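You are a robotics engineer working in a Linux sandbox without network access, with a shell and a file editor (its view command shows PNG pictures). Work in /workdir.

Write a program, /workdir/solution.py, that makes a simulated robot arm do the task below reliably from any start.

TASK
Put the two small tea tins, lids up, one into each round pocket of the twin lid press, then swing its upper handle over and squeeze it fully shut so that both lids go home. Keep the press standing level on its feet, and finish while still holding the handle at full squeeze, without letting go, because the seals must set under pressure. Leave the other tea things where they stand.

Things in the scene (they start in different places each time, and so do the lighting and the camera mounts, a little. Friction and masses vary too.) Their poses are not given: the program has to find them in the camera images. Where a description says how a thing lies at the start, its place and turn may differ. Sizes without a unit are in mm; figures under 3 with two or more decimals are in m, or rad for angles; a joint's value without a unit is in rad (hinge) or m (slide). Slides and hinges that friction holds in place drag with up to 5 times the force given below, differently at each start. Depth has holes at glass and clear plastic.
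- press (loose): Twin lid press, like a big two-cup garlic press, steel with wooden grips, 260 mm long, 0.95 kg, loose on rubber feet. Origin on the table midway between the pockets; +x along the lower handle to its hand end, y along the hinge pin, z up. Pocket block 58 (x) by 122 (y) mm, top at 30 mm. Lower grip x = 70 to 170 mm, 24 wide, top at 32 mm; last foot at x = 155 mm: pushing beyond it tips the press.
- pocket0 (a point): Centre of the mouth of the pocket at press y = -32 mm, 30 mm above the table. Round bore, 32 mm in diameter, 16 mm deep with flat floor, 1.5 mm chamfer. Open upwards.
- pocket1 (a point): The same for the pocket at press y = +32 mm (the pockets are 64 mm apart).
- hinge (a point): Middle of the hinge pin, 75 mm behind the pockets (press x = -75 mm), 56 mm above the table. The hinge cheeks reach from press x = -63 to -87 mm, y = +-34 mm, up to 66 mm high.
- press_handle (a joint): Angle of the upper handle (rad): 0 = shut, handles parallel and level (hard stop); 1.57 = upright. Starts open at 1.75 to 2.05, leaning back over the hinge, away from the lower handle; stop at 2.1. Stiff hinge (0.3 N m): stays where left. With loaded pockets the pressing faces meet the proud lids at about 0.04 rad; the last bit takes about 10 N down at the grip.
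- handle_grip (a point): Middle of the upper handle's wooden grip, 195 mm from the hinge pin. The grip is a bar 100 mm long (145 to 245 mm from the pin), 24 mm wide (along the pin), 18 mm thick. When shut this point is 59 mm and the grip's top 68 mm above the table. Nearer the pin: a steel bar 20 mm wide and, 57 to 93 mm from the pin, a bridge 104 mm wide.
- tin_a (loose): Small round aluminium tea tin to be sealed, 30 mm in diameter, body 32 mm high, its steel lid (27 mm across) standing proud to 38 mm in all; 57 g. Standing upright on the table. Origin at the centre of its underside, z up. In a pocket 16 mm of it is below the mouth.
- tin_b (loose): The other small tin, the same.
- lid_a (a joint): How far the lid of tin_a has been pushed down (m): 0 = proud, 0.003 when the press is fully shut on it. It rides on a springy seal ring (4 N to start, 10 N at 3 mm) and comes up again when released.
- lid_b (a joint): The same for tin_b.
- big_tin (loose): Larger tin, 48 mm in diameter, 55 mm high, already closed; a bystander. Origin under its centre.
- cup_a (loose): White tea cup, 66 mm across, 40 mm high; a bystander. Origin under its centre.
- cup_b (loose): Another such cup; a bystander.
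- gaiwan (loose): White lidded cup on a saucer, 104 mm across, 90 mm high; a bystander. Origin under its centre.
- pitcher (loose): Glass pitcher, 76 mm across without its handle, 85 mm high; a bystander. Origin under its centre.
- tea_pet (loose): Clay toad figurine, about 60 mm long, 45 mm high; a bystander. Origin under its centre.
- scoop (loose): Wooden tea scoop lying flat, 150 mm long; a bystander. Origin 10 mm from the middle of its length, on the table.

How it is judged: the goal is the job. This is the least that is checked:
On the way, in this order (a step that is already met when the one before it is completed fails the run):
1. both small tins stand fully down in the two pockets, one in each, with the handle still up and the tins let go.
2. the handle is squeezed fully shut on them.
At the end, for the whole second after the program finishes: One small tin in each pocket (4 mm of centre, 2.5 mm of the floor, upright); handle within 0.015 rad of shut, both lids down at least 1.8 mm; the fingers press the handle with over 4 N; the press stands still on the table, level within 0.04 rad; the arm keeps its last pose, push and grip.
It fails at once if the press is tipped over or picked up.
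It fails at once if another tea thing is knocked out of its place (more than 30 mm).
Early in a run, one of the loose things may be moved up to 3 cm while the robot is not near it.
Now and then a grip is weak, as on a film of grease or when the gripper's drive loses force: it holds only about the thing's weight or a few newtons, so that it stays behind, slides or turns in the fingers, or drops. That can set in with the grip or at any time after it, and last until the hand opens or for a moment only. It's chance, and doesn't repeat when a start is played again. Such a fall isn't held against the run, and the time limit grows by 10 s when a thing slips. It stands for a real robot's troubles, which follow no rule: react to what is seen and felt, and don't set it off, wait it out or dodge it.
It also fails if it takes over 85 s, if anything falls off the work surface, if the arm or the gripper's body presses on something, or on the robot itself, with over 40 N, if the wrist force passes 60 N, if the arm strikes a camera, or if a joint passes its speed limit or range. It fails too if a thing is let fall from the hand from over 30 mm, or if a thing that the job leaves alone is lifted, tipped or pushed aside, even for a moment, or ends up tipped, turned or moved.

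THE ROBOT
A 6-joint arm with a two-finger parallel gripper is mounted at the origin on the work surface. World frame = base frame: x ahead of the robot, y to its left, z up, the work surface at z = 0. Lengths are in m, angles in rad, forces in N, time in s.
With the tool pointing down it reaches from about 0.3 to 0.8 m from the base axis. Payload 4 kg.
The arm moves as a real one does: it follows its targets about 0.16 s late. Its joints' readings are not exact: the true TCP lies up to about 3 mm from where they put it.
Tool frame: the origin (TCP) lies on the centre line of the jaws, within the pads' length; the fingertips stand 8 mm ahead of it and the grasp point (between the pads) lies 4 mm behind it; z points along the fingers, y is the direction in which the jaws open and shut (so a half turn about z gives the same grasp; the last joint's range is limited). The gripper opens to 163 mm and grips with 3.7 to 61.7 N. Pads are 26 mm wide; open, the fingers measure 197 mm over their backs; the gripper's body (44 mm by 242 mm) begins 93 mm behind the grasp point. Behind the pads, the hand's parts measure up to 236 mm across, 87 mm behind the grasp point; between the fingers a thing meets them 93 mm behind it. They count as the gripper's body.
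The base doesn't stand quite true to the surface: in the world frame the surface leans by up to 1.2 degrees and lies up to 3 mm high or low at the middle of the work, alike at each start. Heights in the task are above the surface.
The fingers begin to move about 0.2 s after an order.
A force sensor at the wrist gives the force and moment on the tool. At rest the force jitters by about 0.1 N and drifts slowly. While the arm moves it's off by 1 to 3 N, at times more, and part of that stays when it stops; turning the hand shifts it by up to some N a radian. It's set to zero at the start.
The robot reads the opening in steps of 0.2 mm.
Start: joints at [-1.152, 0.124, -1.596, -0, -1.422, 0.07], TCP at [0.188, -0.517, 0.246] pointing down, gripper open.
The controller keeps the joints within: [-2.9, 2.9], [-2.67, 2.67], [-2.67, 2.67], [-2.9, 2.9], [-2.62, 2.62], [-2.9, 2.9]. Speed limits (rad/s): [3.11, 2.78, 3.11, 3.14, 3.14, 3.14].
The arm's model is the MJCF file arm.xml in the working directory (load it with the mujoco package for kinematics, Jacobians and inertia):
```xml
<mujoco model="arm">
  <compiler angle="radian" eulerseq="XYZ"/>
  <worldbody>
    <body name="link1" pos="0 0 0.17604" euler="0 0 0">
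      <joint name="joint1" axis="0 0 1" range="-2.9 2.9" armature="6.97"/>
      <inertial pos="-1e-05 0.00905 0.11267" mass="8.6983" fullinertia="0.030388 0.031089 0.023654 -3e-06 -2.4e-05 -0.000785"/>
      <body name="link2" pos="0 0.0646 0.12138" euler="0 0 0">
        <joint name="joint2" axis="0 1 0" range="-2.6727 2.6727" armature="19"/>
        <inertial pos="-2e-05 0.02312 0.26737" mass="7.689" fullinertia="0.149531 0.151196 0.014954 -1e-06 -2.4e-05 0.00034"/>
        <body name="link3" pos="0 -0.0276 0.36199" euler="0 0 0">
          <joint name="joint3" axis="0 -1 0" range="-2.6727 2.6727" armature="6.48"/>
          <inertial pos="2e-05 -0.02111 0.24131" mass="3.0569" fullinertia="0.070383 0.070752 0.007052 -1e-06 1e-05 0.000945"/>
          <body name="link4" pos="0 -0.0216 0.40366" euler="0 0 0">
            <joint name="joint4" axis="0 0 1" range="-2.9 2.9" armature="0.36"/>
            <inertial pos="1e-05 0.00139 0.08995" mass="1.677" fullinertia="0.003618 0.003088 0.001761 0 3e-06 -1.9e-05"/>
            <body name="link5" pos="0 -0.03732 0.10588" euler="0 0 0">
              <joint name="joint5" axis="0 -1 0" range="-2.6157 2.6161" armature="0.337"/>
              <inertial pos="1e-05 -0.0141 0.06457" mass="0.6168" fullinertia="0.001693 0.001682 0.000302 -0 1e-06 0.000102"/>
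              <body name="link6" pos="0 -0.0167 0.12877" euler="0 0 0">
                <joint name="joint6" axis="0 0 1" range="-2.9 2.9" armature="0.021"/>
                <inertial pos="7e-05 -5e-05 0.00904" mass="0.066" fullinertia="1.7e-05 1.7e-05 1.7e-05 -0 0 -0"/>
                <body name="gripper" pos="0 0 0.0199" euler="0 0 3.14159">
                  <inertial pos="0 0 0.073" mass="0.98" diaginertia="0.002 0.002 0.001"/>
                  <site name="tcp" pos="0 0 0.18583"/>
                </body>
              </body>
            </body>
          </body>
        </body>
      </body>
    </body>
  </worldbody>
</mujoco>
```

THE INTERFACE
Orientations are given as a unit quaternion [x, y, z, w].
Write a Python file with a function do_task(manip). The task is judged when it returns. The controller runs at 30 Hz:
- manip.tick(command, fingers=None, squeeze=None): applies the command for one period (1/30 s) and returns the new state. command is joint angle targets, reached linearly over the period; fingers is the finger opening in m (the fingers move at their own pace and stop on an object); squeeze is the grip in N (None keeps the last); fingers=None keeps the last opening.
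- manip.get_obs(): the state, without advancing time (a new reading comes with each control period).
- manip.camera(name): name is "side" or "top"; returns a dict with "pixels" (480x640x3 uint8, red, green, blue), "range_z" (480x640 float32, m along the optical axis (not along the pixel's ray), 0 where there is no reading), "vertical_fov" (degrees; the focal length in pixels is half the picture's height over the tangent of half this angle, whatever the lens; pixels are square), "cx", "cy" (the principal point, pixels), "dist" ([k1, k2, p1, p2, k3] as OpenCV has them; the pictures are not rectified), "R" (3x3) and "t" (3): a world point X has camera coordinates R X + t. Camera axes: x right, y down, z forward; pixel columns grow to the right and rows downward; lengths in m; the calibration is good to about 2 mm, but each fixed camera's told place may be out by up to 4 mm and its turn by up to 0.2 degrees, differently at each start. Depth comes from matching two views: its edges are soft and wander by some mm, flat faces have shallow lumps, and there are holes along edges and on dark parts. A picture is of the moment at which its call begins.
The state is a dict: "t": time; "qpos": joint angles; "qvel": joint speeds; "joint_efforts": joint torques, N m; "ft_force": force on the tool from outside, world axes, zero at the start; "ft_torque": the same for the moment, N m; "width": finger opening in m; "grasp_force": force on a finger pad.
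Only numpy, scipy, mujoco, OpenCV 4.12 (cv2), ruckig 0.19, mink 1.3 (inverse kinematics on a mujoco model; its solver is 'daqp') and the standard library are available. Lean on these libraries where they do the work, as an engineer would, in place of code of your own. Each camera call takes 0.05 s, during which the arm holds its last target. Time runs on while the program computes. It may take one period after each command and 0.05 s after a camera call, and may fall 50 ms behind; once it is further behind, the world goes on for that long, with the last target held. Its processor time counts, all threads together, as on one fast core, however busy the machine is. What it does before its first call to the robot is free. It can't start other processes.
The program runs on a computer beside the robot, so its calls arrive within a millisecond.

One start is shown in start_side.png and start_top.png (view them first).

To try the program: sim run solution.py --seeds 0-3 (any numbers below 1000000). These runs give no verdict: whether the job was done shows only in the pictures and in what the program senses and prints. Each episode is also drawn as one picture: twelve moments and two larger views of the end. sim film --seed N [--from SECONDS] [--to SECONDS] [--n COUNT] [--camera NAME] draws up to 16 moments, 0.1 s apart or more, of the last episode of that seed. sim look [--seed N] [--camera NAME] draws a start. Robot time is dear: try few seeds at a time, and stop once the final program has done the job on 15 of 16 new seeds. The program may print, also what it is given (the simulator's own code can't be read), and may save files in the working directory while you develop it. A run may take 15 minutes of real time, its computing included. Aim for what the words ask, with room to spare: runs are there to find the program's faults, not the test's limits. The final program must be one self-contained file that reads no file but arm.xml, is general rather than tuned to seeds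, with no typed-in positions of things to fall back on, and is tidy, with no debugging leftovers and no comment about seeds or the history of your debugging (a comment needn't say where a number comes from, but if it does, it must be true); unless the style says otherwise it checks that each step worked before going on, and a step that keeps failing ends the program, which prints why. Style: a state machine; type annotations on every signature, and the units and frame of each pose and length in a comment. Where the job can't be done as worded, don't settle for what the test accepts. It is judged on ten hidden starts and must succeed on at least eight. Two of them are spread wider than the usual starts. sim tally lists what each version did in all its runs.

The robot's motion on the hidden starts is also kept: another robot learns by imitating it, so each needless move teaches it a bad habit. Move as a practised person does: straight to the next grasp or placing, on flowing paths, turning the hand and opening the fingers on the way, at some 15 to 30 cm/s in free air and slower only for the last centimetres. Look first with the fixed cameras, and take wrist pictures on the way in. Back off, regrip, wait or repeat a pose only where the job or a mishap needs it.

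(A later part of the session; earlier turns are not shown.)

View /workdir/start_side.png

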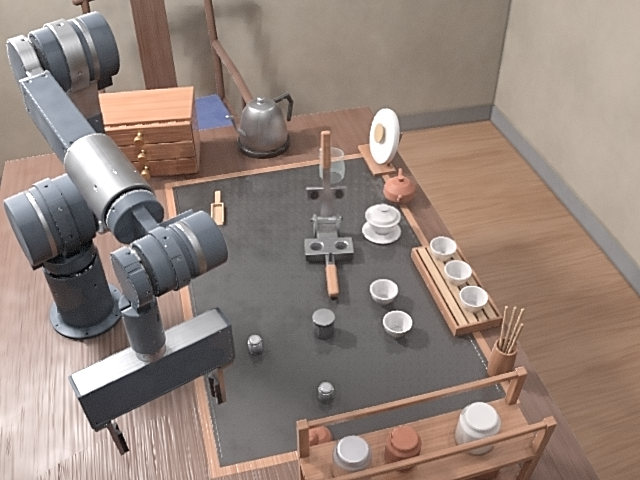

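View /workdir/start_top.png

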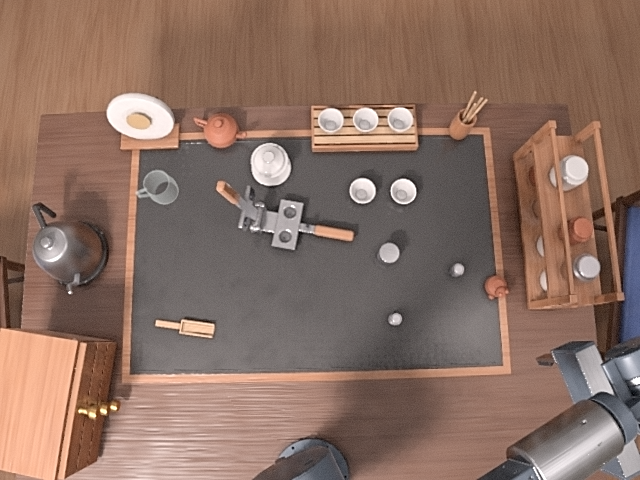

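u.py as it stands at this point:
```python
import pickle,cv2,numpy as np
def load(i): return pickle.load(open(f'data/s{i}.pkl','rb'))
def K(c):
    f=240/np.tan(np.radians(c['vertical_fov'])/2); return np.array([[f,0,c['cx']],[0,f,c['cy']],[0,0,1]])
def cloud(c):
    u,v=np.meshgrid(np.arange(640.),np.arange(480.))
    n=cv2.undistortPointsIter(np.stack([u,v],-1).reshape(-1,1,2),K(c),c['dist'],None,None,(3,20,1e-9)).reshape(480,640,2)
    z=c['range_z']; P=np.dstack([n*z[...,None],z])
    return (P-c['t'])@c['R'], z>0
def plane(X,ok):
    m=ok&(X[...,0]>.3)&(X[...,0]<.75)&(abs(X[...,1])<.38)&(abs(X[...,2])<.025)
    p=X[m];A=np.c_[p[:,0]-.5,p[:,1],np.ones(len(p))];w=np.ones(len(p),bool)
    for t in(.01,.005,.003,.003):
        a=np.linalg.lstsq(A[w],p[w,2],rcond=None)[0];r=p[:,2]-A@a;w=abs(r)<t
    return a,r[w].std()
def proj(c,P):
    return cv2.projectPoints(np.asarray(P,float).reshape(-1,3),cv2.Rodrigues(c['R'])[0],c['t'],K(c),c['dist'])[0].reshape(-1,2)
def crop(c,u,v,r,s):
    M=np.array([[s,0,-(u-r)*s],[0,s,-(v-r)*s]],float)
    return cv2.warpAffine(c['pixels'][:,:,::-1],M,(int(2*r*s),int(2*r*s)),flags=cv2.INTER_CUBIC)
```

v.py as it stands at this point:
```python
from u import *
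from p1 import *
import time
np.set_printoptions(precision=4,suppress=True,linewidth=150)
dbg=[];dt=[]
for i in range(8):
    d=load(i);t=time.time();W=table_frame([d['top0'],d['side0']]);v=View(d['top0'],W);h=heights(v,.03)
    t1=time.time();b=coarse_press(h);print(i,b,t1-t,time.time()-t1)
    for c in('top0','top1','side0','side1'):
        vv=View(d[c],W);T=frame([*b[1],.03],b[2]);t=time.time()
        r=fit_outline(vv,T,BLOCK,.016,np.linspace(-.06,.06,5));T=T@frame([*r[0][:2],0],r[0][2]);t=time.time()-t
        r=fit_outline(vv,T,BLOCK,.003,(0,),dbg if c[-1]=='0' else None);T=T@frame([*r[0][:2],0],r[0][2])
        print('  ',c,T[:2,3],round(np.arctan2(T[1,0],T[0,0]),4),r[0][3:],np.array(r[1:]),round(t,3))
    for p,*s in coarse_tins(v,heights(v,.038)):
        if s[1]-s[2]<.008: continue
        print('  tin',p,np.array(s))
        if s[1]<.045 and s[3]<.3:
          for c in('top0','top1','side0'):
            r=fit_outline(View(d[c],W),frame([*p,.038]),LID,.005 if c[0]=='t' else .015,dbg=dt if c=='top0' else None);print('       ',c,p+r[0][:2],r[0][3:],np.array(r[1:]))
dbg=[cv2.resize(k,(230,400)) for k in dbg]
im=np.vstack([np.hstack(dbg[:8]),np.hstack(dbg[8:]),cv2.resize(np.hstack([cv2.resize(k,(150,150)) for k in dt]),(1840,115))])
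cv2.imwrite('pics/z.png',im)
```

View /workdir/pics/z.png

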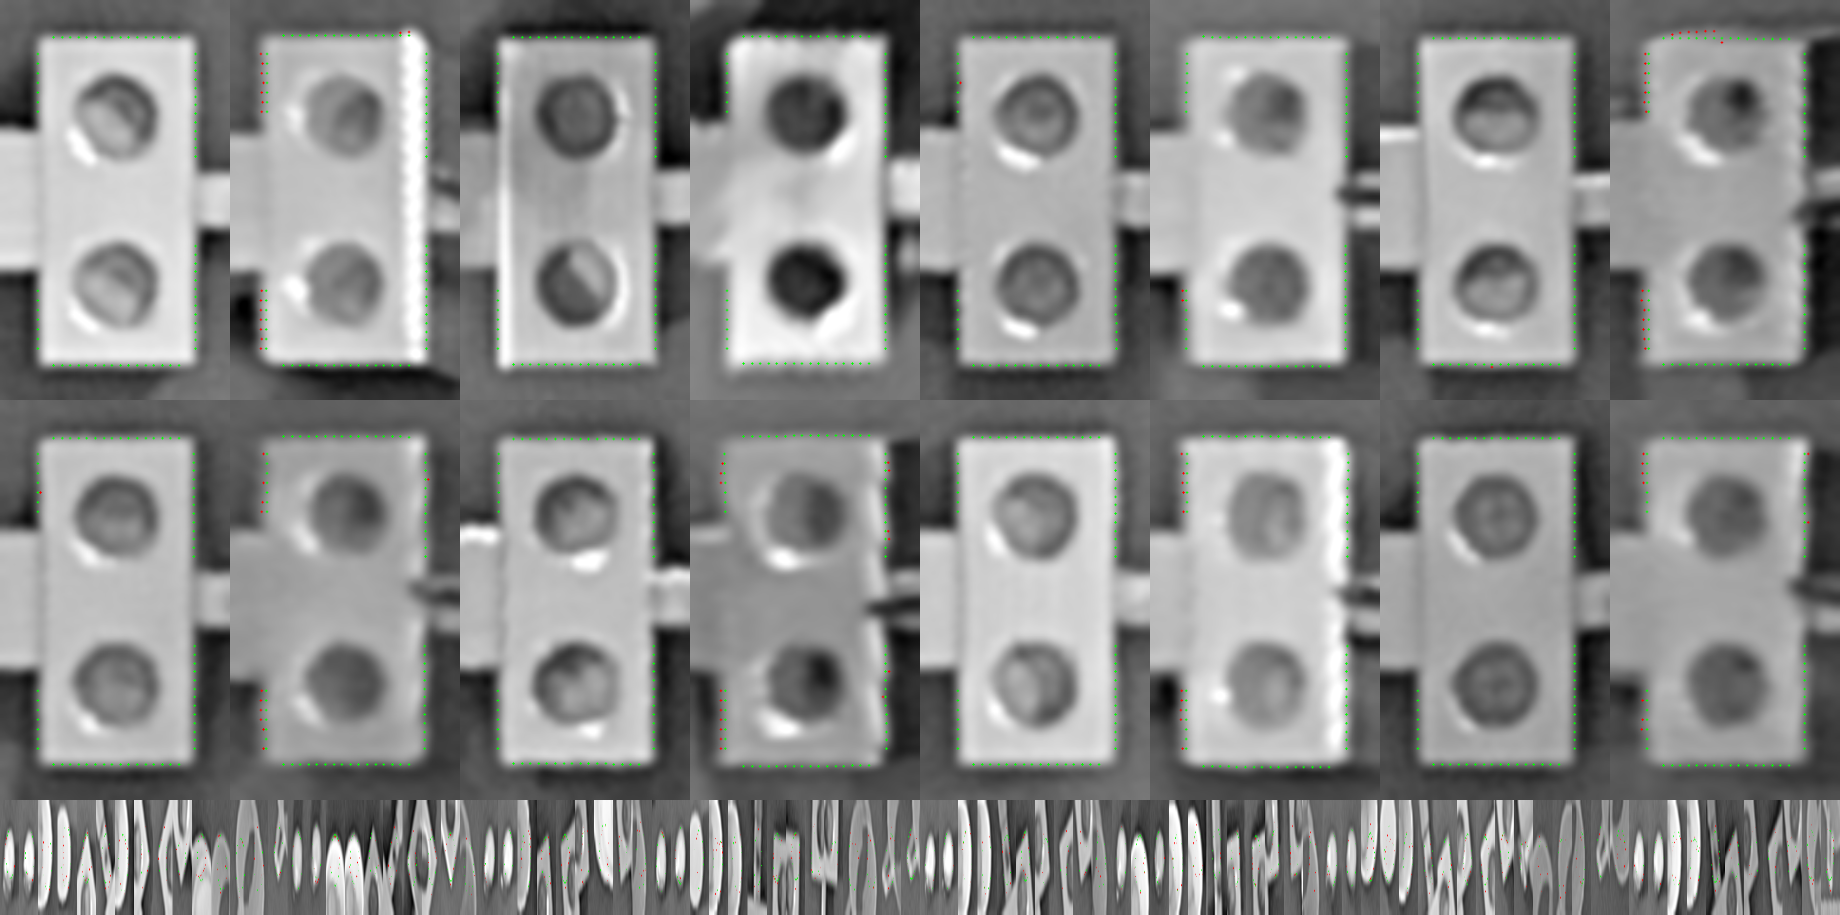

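```bash
cd /workdir; cat > p2.py <<'E'
import mujoco, mink
DOWN=np.diag([1.,-1,-1])
def tool_frame(p):
    T=np.eye(4);T[:3,:3]=Rotation.from_euler('ZY',p[3:]).as_matrix()@DOWN;T[:3,3]=p[:3];return T
class Kin:
    def __init__(s):
        s.model=mujoco.MjModel.from_xml_path('arm.xml');s.cfg=mink.Configuration(s.model)
        s.task=mink.FrameTask('tcp','site',1.,1.);s.table=np.eye(4)
    def fk(s,q):
        s.cfg.update(q);return np.linalg.inv(s.table)@s.cfg.get_transform_frame_to_world('tcp','site').as_matrix()
    def ik(s,p,q,n=3):
        s.cfg.update(q);s.task.set_target(mink.SE3.from_matrix(s.table@tool_frame(p)))
        for _ in range(n): s.cfg.integrate_inplace(mink.solve_ik(s.cfg,[s.task],1.,'daqp',1e-6),1.)
        return s.cfg.q.copy()
E
cat > e1.py <<'E'
import pickle,time
def do_task(m):
    k=Kin();o=m.get_obs();log=[];shots=[]
    def snap(tag):
        for c in('top','side'):
            ob=m.get_obs();shots.append((tag,c,ob,m.camera(c)))
    snap('start');W=k.table=table_frame([shots[0][3],shots[1][3]]);v=View(shots[0][3],W)
    b=coarse_press(heights(v,.03));T=frame([*b[1],.03],b[2])
    r=fit_outline(v,T,BLOCK,.012,np.linspace(-.06,.06,5));T=T@frame([*r[0][:2],0],r[0][2]);yaw=np.arctan2(T[1,0],T[0,0])
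    tins=sorted(coarse_tins(v,heights(v,.038)),key=lambda t:-t[1])[:2]
    tins=[t[0]+fit_outline(v,frame([*t[0],.038]),LID,.005)[0][:2] for t in tins]
    S={'q':o['qpos']};F=k.fk(o['qpos']);S['p']=np.r_[F[:3,3],np.arctan2(F[1,0],F[0,0]),0];print(S['p'],yaw,tins,T[:3,3])
    yaw+=np.pi*np.round((S['p'][3]-yaw)/np.pi)
    def tick(p,tag,**kw):
        t=time.process_time();S['q']=k.ik(p,S['q']);t=time.process_time()-t;S['p']=p;o=m.tick(S['q'],**kw);log.append((tag,p,k.fk(o['qpos']),o,t));return o
    def move(p,T,tag,**kw):
        p0=S['p'];n=int(T*30)
        for i in range(1,n+1):
            s=i/n;tick(p0+(p-p0)*(10*s**3-15*s**4+6*s**5),tag,**kw)
    def hold(T,tag,**kw): move(S['p'],T,tag,**kw)
    for i,t in enumerate(tins):
        move(np.r_[t,.11,yaw,0],2,'go',fingers=.056);hold(.4,'h');snap('overtin')
        move(np.r_[t,.028,yaw,0],.9,'down');hold(.3,'h');hold(.8,'close',fingers=0,squeeze=25);snap('grip')
        move(np.r_[t,.11,yaw,0],.7,'up');P=(T@[0,.032*(1-2*i),0,1])[:2]
        move(np.r_[P,.11,yaw,0],2,'carry');move(np.r_[P,.074,yaw,0],.5,'down');hold(.5,'h');snap('hover')
        f0=m.get_obs()['ft_force']
        while S['p'][2]>.035:
            o=tick(S['p']-[0,0,.0003,0,0],'ins')
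            if np.linalg.norm(o['ft_force']-f0)>3:break
        hold(.7,'h');snap('in');print(i,S['p'],m.get_obs()['ft_force']-f0)
        hold(.6,'open',fingers=.044);move(np.r_[P,.12,yaw,0],.8,'up')
    move(np.r_[.45,-.25,.15,yaw,0],1.5,'away');hold(.4,'h');snap('end')
    pickle.dump((W,T,tins,log,shots),open('data/e1_%d.pkl'%int(T[0,3]*100),'wb'))
E
cat p1.py p2.py e1.py > run1.py; sim run run1.py --seeds 1,5; ls data pics
```

```text
seed 1: stopped at 16.12 s: the force at the wrist passed 60 N (16.12 s, 0.1 s of it while the program computed)
  peaks (forces smoothed over 0.04 s; joint_speed as a share of its limit): {'wrist_N': 61.77, 'joint_speed': 0.32}
  printed:
    [ 0.18370465 -0.51675309  0.23953604 -1.22202372  0.        ] -0.8101914551726583 [array([ 0.51430655, -0.35191436]), array([ 0.59283248, -0.21849007])] [0.60946769 0.24152465 0.03      ]
    0 [ 0.6326491   0.26358416  0.0557     -0.81019146  0.        ] [-1.44575984 -0.8883469   9.48566846]
seed 5: ran (28.67 s, 0.1 s of it while the program computed)
  peaks (forces smoothed over 0.04 s; joint_speed as a share of its limit): {'wrist_N': 13.33, 'joint_speed': 0.35}
  printed:
    [ 0.18409631 -0.51701016  0.23951183 -1.22200269  0.        ] -1.7180555216648352 [array([ 0.61012781, -0.36518905]), array([ 0.3420843 , -0.24522465])] [0.60205884 0.17270771 0.03      ]
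    0 [ 0.63371251  0.16801243  0.056      -1.71805552  0.        ] [-2.19010268 -0.96417088 11.97866398]
    1 [ 0.57040518  0.17740299  0.0563     -1.71805552  0.        ] [-2.69697735 -0.84510248 13.30331533]
seed 1 drawn, picture: /workdir/pics/film_10_1.png
seed 5 drawn, picture: /workdir/pics/film_10_5.png
2 run
data:
e1_60.pkl
s0.pkl
s1.pkl
s2.pkl
s3.pkl
s4.pkl
s5.pkl
s6.pkl
s7.pkl

pics:
all_side.png
all_top.png
film_10_1.png
film_10_5.png
z.png
```

View /workdir/pics/film_10_1.png

```bash
cd /workdir; cat > v.py <<'E'
from u import *
exec(open('p1.py').read()+open('p2.py').read())
np.set_printoptions(precision=2,suppress=True,linewidth=170)
W,T,tins,log,shots=pickle.load(open('data/e1_60.pkl','rb'))
print('ik',np.mean([l[4] for l in log]))
for j,(tag,p,F,o,t) in enumerate(log[:400]):
    if j%6==0 or (tag=='close' and j%2==0) or abs(o['ft_force'][2])>3 and j%2==0: print(j,tag,round(o['t'],3),p[:3]*1e3,(F[:3,3]-p[:3])*1e3,o['ft_force'],o['ft_torque'],round(o['width']*1e3,1),round(o['grasp_force'],1))
k=Kin();k.table=W;ims=[]
for tag,c,ob,s in shots:
    if tag in('grip','hover'):
        F=k.fk(ob['qpos']);u,v=proj(s,(W@F@[0,0,-.11,1])[:3])[0];ims.append(crop(s,u,v,78,3))
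cv2.imwrite('pics/z.png',np.vstack([np.hstack(ims[0::2]),np.hstack(ims[1::2])]))
E
python v.py
```

View /workdir/pics/z.png

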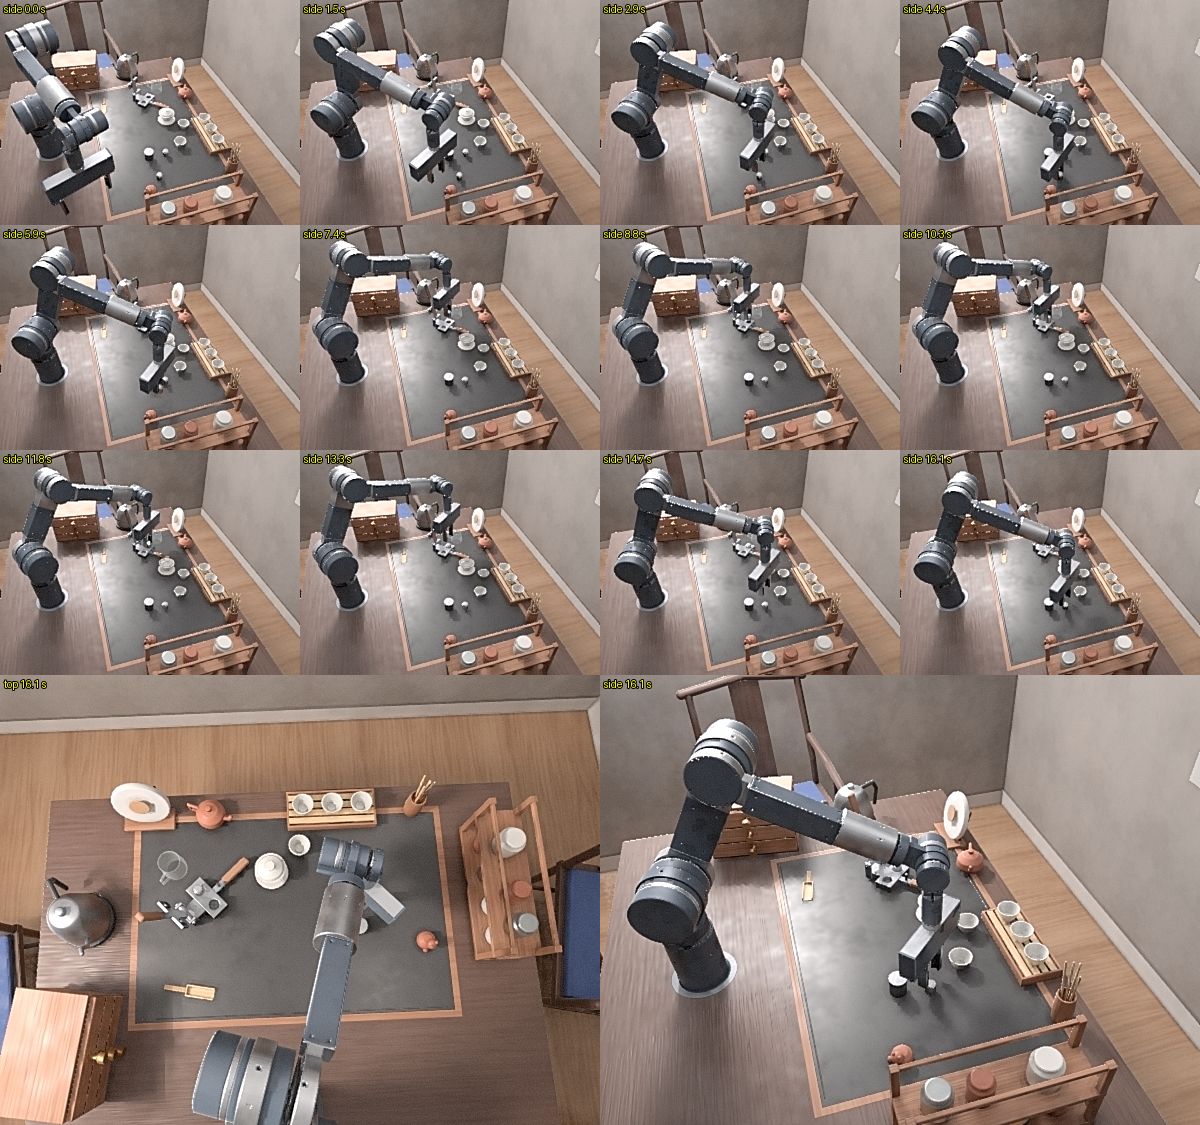

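```text
ik 0.0002931790583756364
0 go 0.233 [ 184.12 -517.    239.51] [-0.02 -0.01  0.  ] [0.06 0.01 0.01] [-0.  0. -0.] 163.3 0.0
6 go 0.433 [ 189.73 -515.    237.8 ] [-5.3  -2.27  2.33] [-0.18  0.28  0.15] [ 0.   -0.01  0.  ] 161.0 0.0
12 go 0.633 [ 214.57 -506.15  230.25] [-19.71  -7.47   7.42] [-0.54 -0.33  0.18] [-0.03  0.03 -0.01] 125.9 0.0
18 go 0.833 [ 263.26 -488.8   215.45] [-37.92 -13.82  12.37] [-0.3   0.21 -0.65] [-0.01  0.04  0.01] 86.5 0.0
24 go 1.033 [ 331.77 -464.39  194.62] [-53.77 -18.65  16.09] [-1.68  0.58  0.9 ] [-0.02  0.02 -0.01] 57.3 0.0
30 go 1.233 [ 410.42 -436.36  170.71] [-62.67 -20.64  16.98] [-2.29  0.54  0.49] [ 0.  0. -0.] 56.1 0.0
36 go 1.433 [ 486.98 -409.07  147.44] [-61.12 -20.51  16.6 ] [ 0.37 -0.4  -0.13] [ 0.02 -0.03 -0.01] 55.9 0.0
42 go 1.633 [ 549.74 -386.71  128.36] [-50.55 -16.75  12.69] [ 0.58  1.61 -0.8 ] [ 0.01 -0.07 -0.  ] 55.9 0.0
48 go 1.833 [ 590.57 -372.16  115.95] [-32.97 -11.     6.67] [ 1.17  0.19 -0.2 ] [ 0.01 -0.07 -0.01] 55.9 0.0
54 go 2.033 [ 607.96 -365.96  110.66] [-14.49  -4.75   0.6 ] [1.86 0.04 0.49] [ 0.   -0.07 -0.01] 55.9 0.0
60 h 2.233 [ 610.13 -365.19  110.  ] [-2.87 -0.72 -0.84] [ 0.66  0.12 -0.1 ] [ 0.01 -0.05 -0.01] 55.9 0.0
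66 h 2.433 [ 610.13 -365.19  110.  ] [-0.83 -0.59  0.79] [ 0.26 -0.34  0.02] [ 0.   -0.04 -0.01] 55.9 0.0
72 down 2.733 [ 610.13 -365.19  109.96] [-0.23 -0.2   0.21] [ 0.34 -0.15  0.06] [-0.01 -0.03 -0.01] 55.9 0.0
78 down 2.933 [ 610.13 -365.19  100.69] [-0.26  0.04  8.7 ] [ 0.68 -0.24  0.31] [ 0.   -0.04 -0.  ] 55.9 0.0
84 down 3.133 [ 610.13 -365.19   71.84] [ 2.17 -1.06 25.13] [ 0.58 -0.94  1.21] [-0.   -0.07 -0.01] 55.9 0.0
90 down 3.333 [ 610.13 -365.19   40.97] [-0.1   0.53 21.83] [-0.06 -0.44  1.21] [ 0.01 -0.04 -0.01] 55.9 0.0
96 down 3.533 [ 610.13 -365.19   28.3 ] [-0.55  1.11  7.19] [ 0.28 -0.12 -0.71] [ 0.01 -0.04 -0.01] 55.9 0.0
102 h 3.733 [ 610.13 -365.19   28.  ] [0.27 0.77 0.56] [ 0.62  0.06 -0.1 ] [-0.   -0.05 -0.01] 55.9 0.0
108 close 3.933 [ 610.13 -365.19   28.  ] [0.76 0.52 0.56] [ 0.33 -0.26  0.13] [-0.01 -0.03 -0.01] 55.9 0.0
110 close 4.0 [ 610.13 -365.19   28.  ] [0.76 0.52 0.53] [ 0.51 -0.11  0.12] [-0.01 -0.04 -0.01] 55.9 0.0
112 close 4.067 [ 610.13 -365.19   28.  ] [0.63 0.6  0.39] [ 0.43 -0.12  0.27] [-0.01 -0.04 -0.  ] 55.9 0.0
114 close 4.133 [ 610.13 -365.19   28.  ] [0.51 0.66 0.27] [ 0.26 -0.04  0.  ] [-0.01 -0.04 -0.01] 53.8 0.0
116 close 4.2 [ 610.13 -365.19   28.  ] [0.47 0.68 0.23] [ 0.36 -0.19  0.13] [-0.01 -0.04 -0.01] 43.9 0.0
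118 close 4.267 [ 610.13 -365.19   28.  ] [0.5  0.67 0.24] [0.09 0.09 0.26] [ 0.02 -0.   -0.01] 31.5 0.0
120 close 4.333 [ 610.13 -365.19   28.  ] [0.51 0.66 0.24] [ 0.27 -0.11  0.58] [-0.01 -0.02 -0.01] 28.5 25.0
122 close 4.4 [ 610.13 -365.19   28.  ] [0.51 0.66 0.24] [ 0.41 -0.21  0.62] [-0.02 -0.01 -0.01] 28.5 25.0
124 close 4.467 [ 610.13 -365.19   28.  ] [0.5  0.66 0.24] [ 0.35 -0.06  0.58] [ 0.01 -0.02 -0.01] 28.5 25.0
126 close 4.533 [ 610.13 -365.19   28.  ] [0.43 0.53 0.24] [0.39 0.03 0.64] [ 0.04 -0.06 -0.02] 28.5 25.0
128 close 4.6 [ 610.13 -365.19   28.  ] [0.34 0.36 0.24] [0.62 0.05 0.73] [ 0.03 -0.07 -0.02] 28.5 25.0
130 close 4.667 [ 610.13 -365.19   28.  ] [0.26 0.24 0.24] [0.69 0.2  0.76] [ 0.04 -0.07 -0.02] 28.5 25.0
132 up 4.833 [ 610.13 -365.19   28.08] [0.18 0.09 0.16] [0.7  0.08 0.79] [ 0.05 -0.07 -0.01] 28.5 25.0
138 up 5.033 [ 610.13 -365.19   45.21] [ -0.14   0.22 -16.9 ] [ 0.95  0.   -1.21] [-0.02 -0.09 -0.01] 28.5 25.0
144 up 5.233 [ 610.13 -365.19   86.62] [ -3.37   1.61 -36.42] [ 0.43  0.12 -1.51] [-0.   -0.02 -0.02] 28.5 25.0
150 up 5.433 [ 610.13 -365.19  109.39] [  0.62  -1.02 -14.04] [ 0.41 -0.37 -0.34] [-0.01 -0.04 -0.01] 28.5 25.0
156 carry 5.633 [ 610.19 -363.76  110.  ] [ 0.07 -2.36 -0.68] [ 0.31 -0.26 -0.77] [-0.01 -0.03 -0.02] 28.5 25.0
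162 carry 5.833 [ 610.96 -346.26  110.  ] [ -1.   -16.83  -0.17] [ 0.51 -1.24  0.15] [-0.09 -0.05 -0.01] 28.5 25.0
168 carry 6.033 [ 613.   -300.21  110.  ] [ -2.36 -36.76  -0.61] [ 0.62 -1.27 -0.84] [-0.07 -0.04 -0.01] 28.5 25.0
174 carry 6.233 [ 616.3 -225.7  110. ] [ -2.99 -58.16   0.25] [-0.35 -0.77 -0.7 ] [-0.08 -0.05 -0.01] 28.5 25.0
180 carry 6.433 [ 620.45 -131.81  110.  ] [ -3.48 -72.98   0.85] [ 0.96 -1.07 -1.35] [-0.04 -0.03 -0.01] 28.5 25.0
186 carry 6.633 [624.83 -32.72 110.  ] [ -3.41 -76.61   1.43] [ 1.25  0.42 -0.43] [-0.02 -0.04 -0.02] 28.5 25.0
192 carry 6.833 [628.76  56.11 110.  ] [ -3.19 -68.42   1.6 ] [ 1.16 -0.42 -1.36] [ 0.02 -0.06 -0.02] 28.5 25.0
198 carry 7.033 [631.67 121.77 110.  ] [ -3.17 -50.36   1.31] [ 1.85  0.43 -1.  ] [ 0.04 -0.04 -0.02] 28.5 25.0
204 carry 7.233 [633.26 157.77 110.  ] [ -2.25 -27.29   0.84] [ 0.52  0.4  -0.18] [ 0.07 -0.04 -0.01] 28.5 25.0
210 carry 7.433 [633.7  167.82 110.  ] [-1.03 -7.79  0.44] [ 0.56  0.28 -0.13] [ 0.06 -0.04 -0.01] 28.5 25.0
216 down 7.633 [633.71 168.01 105.61] [-0.2  -1.5   4.29] [ 0.49 -0.13 -0.52] [ 0.   -0.04 -0.01] 28.5 25.0
222 down 7.833 [633.71 168.01  81.56] [ 2.56 -0.1  21.44] [ 0.56 -0.07  0.17] [ 0.01 -0.07 -0.02] 28.5 25.0
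228 h 8.033 [633.71 168.01  74.  ] [-0.86 -0.62  3.63] [ 0.71  0.53 -1.73] [ 0.   -0.04 -0.01] 28.5 25.0
234 h 8.233 [633.71 168.01  74.  ] [-0.69 -0.31 -1.02] [ 0.59  0.08 -0.39] [ 0.01 -0.05 -0.01] 28.5 25.0
240 h 8.433 [633.71 168.01  74.  ] [-0.41 -0.13 -1.03] [ 0.53 -0.05 -0.32] [ 0.01 -0.05 -0.01] 28.5 25.0
246 ins 8.733 [633.71 168.01  72.8 ] [-0.04 -0.    0.82] [ 0.65 -0.06 -0.45] [ 0.   -0.04 -0.01] 28.5 25.0
252 ins 8.933 [633.71 168.01  71.  ] [0.76 0.26 2.61] [ 0.42 -0.15 -0.32] [-0.01 -0.03 -0.02] 28.5 25.0
258 ins 9.133 [633.71 168.01  69.2 ] [0.79 0.26 3.4 ] [ 0.44  0.24 -0.21] [ 0.01 -0.05 -0.01] 28.5 25.0
264 ins 9.333 [633.71 168.01  67.4 ] [0.24 0.07 2.04] [ 0.68  0.12 -0.13] [-0.   -0.05 -0.01] 28.5 25.0
270 ins 9.533 [633.71 168.01  65.6 ] [ 0.04 -0.    1.44] [ 0.42 -0.23 -0.52] [ 0.   -0.05 -0.01] 28.5 25.0
276 ins 9.733 [633.71 168.01  63.8 ] [ 0.05 -0.    1.45] [ 0.74  0.03 -0.26] [ 0.   -0.05 -0.01] 28.5 25.0
282 ins 9.933 [633.71 168.01  62.  ] [ 0.02 -0.02  1.38] [ 0.5   0.07 -0.42] [ 0.   -0.05 -0.02] 28.5 25.0
288 ins 10.133 [633.71 168.01  60.2 ] [ 0.01 -0.03  1.37] [ 0.72  0.1  -0.37] [-0.   -0.05 -0.01] 28.5 25.0
294 ins 10.333 [633.71 168.01  58.4 ] [ 0.01 -0.04  1.36] [ 0.53 -0.05 -0.3 ] [-0.   -0.06 -0.01] 28.5 25.0
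300 ins 10.533 [633.71 168.01  56.6 ] [ 0.01 -0.04  1.36] [ 0.56  0.18 -0.42] [ 0.01 -0.05 -0.01] 28.5 25.0
302 ins 10.6 [633.71 168.01  56.  ] [ 0.06 -0.01  1.57] [-0.58 -0.4   8.87] [-0.1   0.22 -0.01] 28.5 25.0
304 h 10.667 [633.71 168.01  56.  ] [0.08 0.03 1.54] [-1.49 -1.85 11.41] [-0.41  0.41 -0.01] 28.5 25.0
306 h 10.733 [633.71 168.01  56.  ] [0.22 0.08 1.54] [-1.5  -0.88 11.59] [-0.21  0.46 -0.01] 28.5 25.0
308 h 10.8 [633.71 168.01  56.  ] [0.33 0.12 1.54] [-1.63 -0.81 11.55] [-0.18  0.49 -0.02] 28.5 25.0
310 h 10.867 [633.71 168.01  56.  ] [0.38 0.13 1.54] [-1.71 -0.76 11.56] [-0.18  0.49 -0.01] 28.5 25.0
312 h 10.933 [633.71 168.01  56.  ] [0.4  0.14 1.54] [-1.8  -0.8  11.65] [-0.18  0.51 -0.01] 28.5 25.0
314 h 11.0 [633.71 168.01  56.  ] [0.4  0.14 1.54] [-1.77 -0.81 11.61] [-0.18  0.51 -0.01] 28.5 25.0
316 h 11.067 [633.71 168.01  56.  ] [0.4  0.14 1.54] [-1.85 -0.79 11.6 ] [-0.18  0.51 -0.01] 28.5 25.0
318 h 11.133 [633.71 168.01  56.  ] [0.4  0.14 1.54] [-1.76 -0.8  11.7 ] [-0.18  0.51 -0.01] 28.5 25.0
320 h 11.2 [633.71 168.01  56.  ] [0.4  0.14 1.54] [-1.75 -0.75 11.62] [-0.18  0.51 -0.01] 28.5 25.0
322 h 11.267 [633.71 168.01  56.  ] [0.4  0.14 1.54] [-1.77 -0.82 11.61] [-0.19  0.5  -0.02] 28.5 25.0
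324 open 11.433 [633.71 168.01  56.  ] [0.4  0.14 1.54] [-1.9  -0.94 11.69] [-0.18  0.51 -0.01] 28.5 25.0
326 open 11.5 [633.71 168.01  56.  ] [0.4  0.14 1.54] [-1.81 -0.88 11.57] [-0.18  0.5  -0.01] 28.5 25.0
328 open 11.567 [633.71 168.01  56.  ] [0.39 0.14 1.54] [-1.74 -0.8  11.62] [-0.17  0.51 -0.01] 28.5 25.0
330 open 11.633 [633.71 168.01  56.  ] [0.41 0.16 1.27] [ 0.12  0.04 -0.39] [-0.01 -0.   -0.01] 30.7 0.0
336 open 11.833 [633.71 168.01  56.  ] [-0.13 -0.02 -0.41] [ 0.28 -0.08  0.13] [-0.01 -0.03 -0.01] 43.7 0.0
342 up 12.033 [633.71 168.01  56.04] [-0.14 -0.03 -0.5 ] [ 0.35 -0.14  0.15] [-0.   -0.03 -0.01] 44.1 0.0
348 up 12.233 [633.71 168.01  65.74] [ -0.15  -0.03 -10.19] [0.65 0.01 0.16] [ 0.01 -0.07 -0.01] 44.1 0.0
354 up 12.433 [633.71 168.01  92.98] [ -3.3   -1.02 -25.72] [ 0.2  -0.19 -0.97] [-0.01 -0.02 -0.01] 44.1 0.0
360 up 12.633 [633.71 168.01 115.87] [  0.59   0.35 -15.41] [ 0.84 -0.57  0.06] [ 0.   -0.04 -0.01] 44.1 0.0
366 go 12.833 [633.7  167.99 120.  ] [ 0.85  0.5  -1.76] [ 0.73 -0.    0.32] [-0.01 -0.04 -0.01] 44.1 0.0
372 go 13.033 [629.85 162.55 119.87] [ 3.81  5.66 -0.21] [ 0.47 -0.1  -0.37] [-0.   -0.05 -0.02] 46.2 0.0
378 go 13.233 [612.85 138.46 119.28] [13.45 21.6   0.68] [ 0.56  0.95 -0.65] [ 0.05 -0.08 -0.01] 55.8 0.0
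384 go 13.433 [579.52  91.23 118.14] [25.49 38.39  0.76] [1.55 0.78 0.38] [ 0.04 -0.08 -0.01] 55.9 0.0
390 go 13.633 [532.63  24.78 116.53] [35.97 52.99  1.64] [ 0.32  1.1  -0.69] [ 0.04 -0.08 -0.01] 55.9 0.0
396 go 13.833 [478.79 -51.51 114.69] [41.24 60.44  2.39] [ 0.54 -0.49  0.23] [ 0.01 -0.06 -0.01] 55.9 0.0
```

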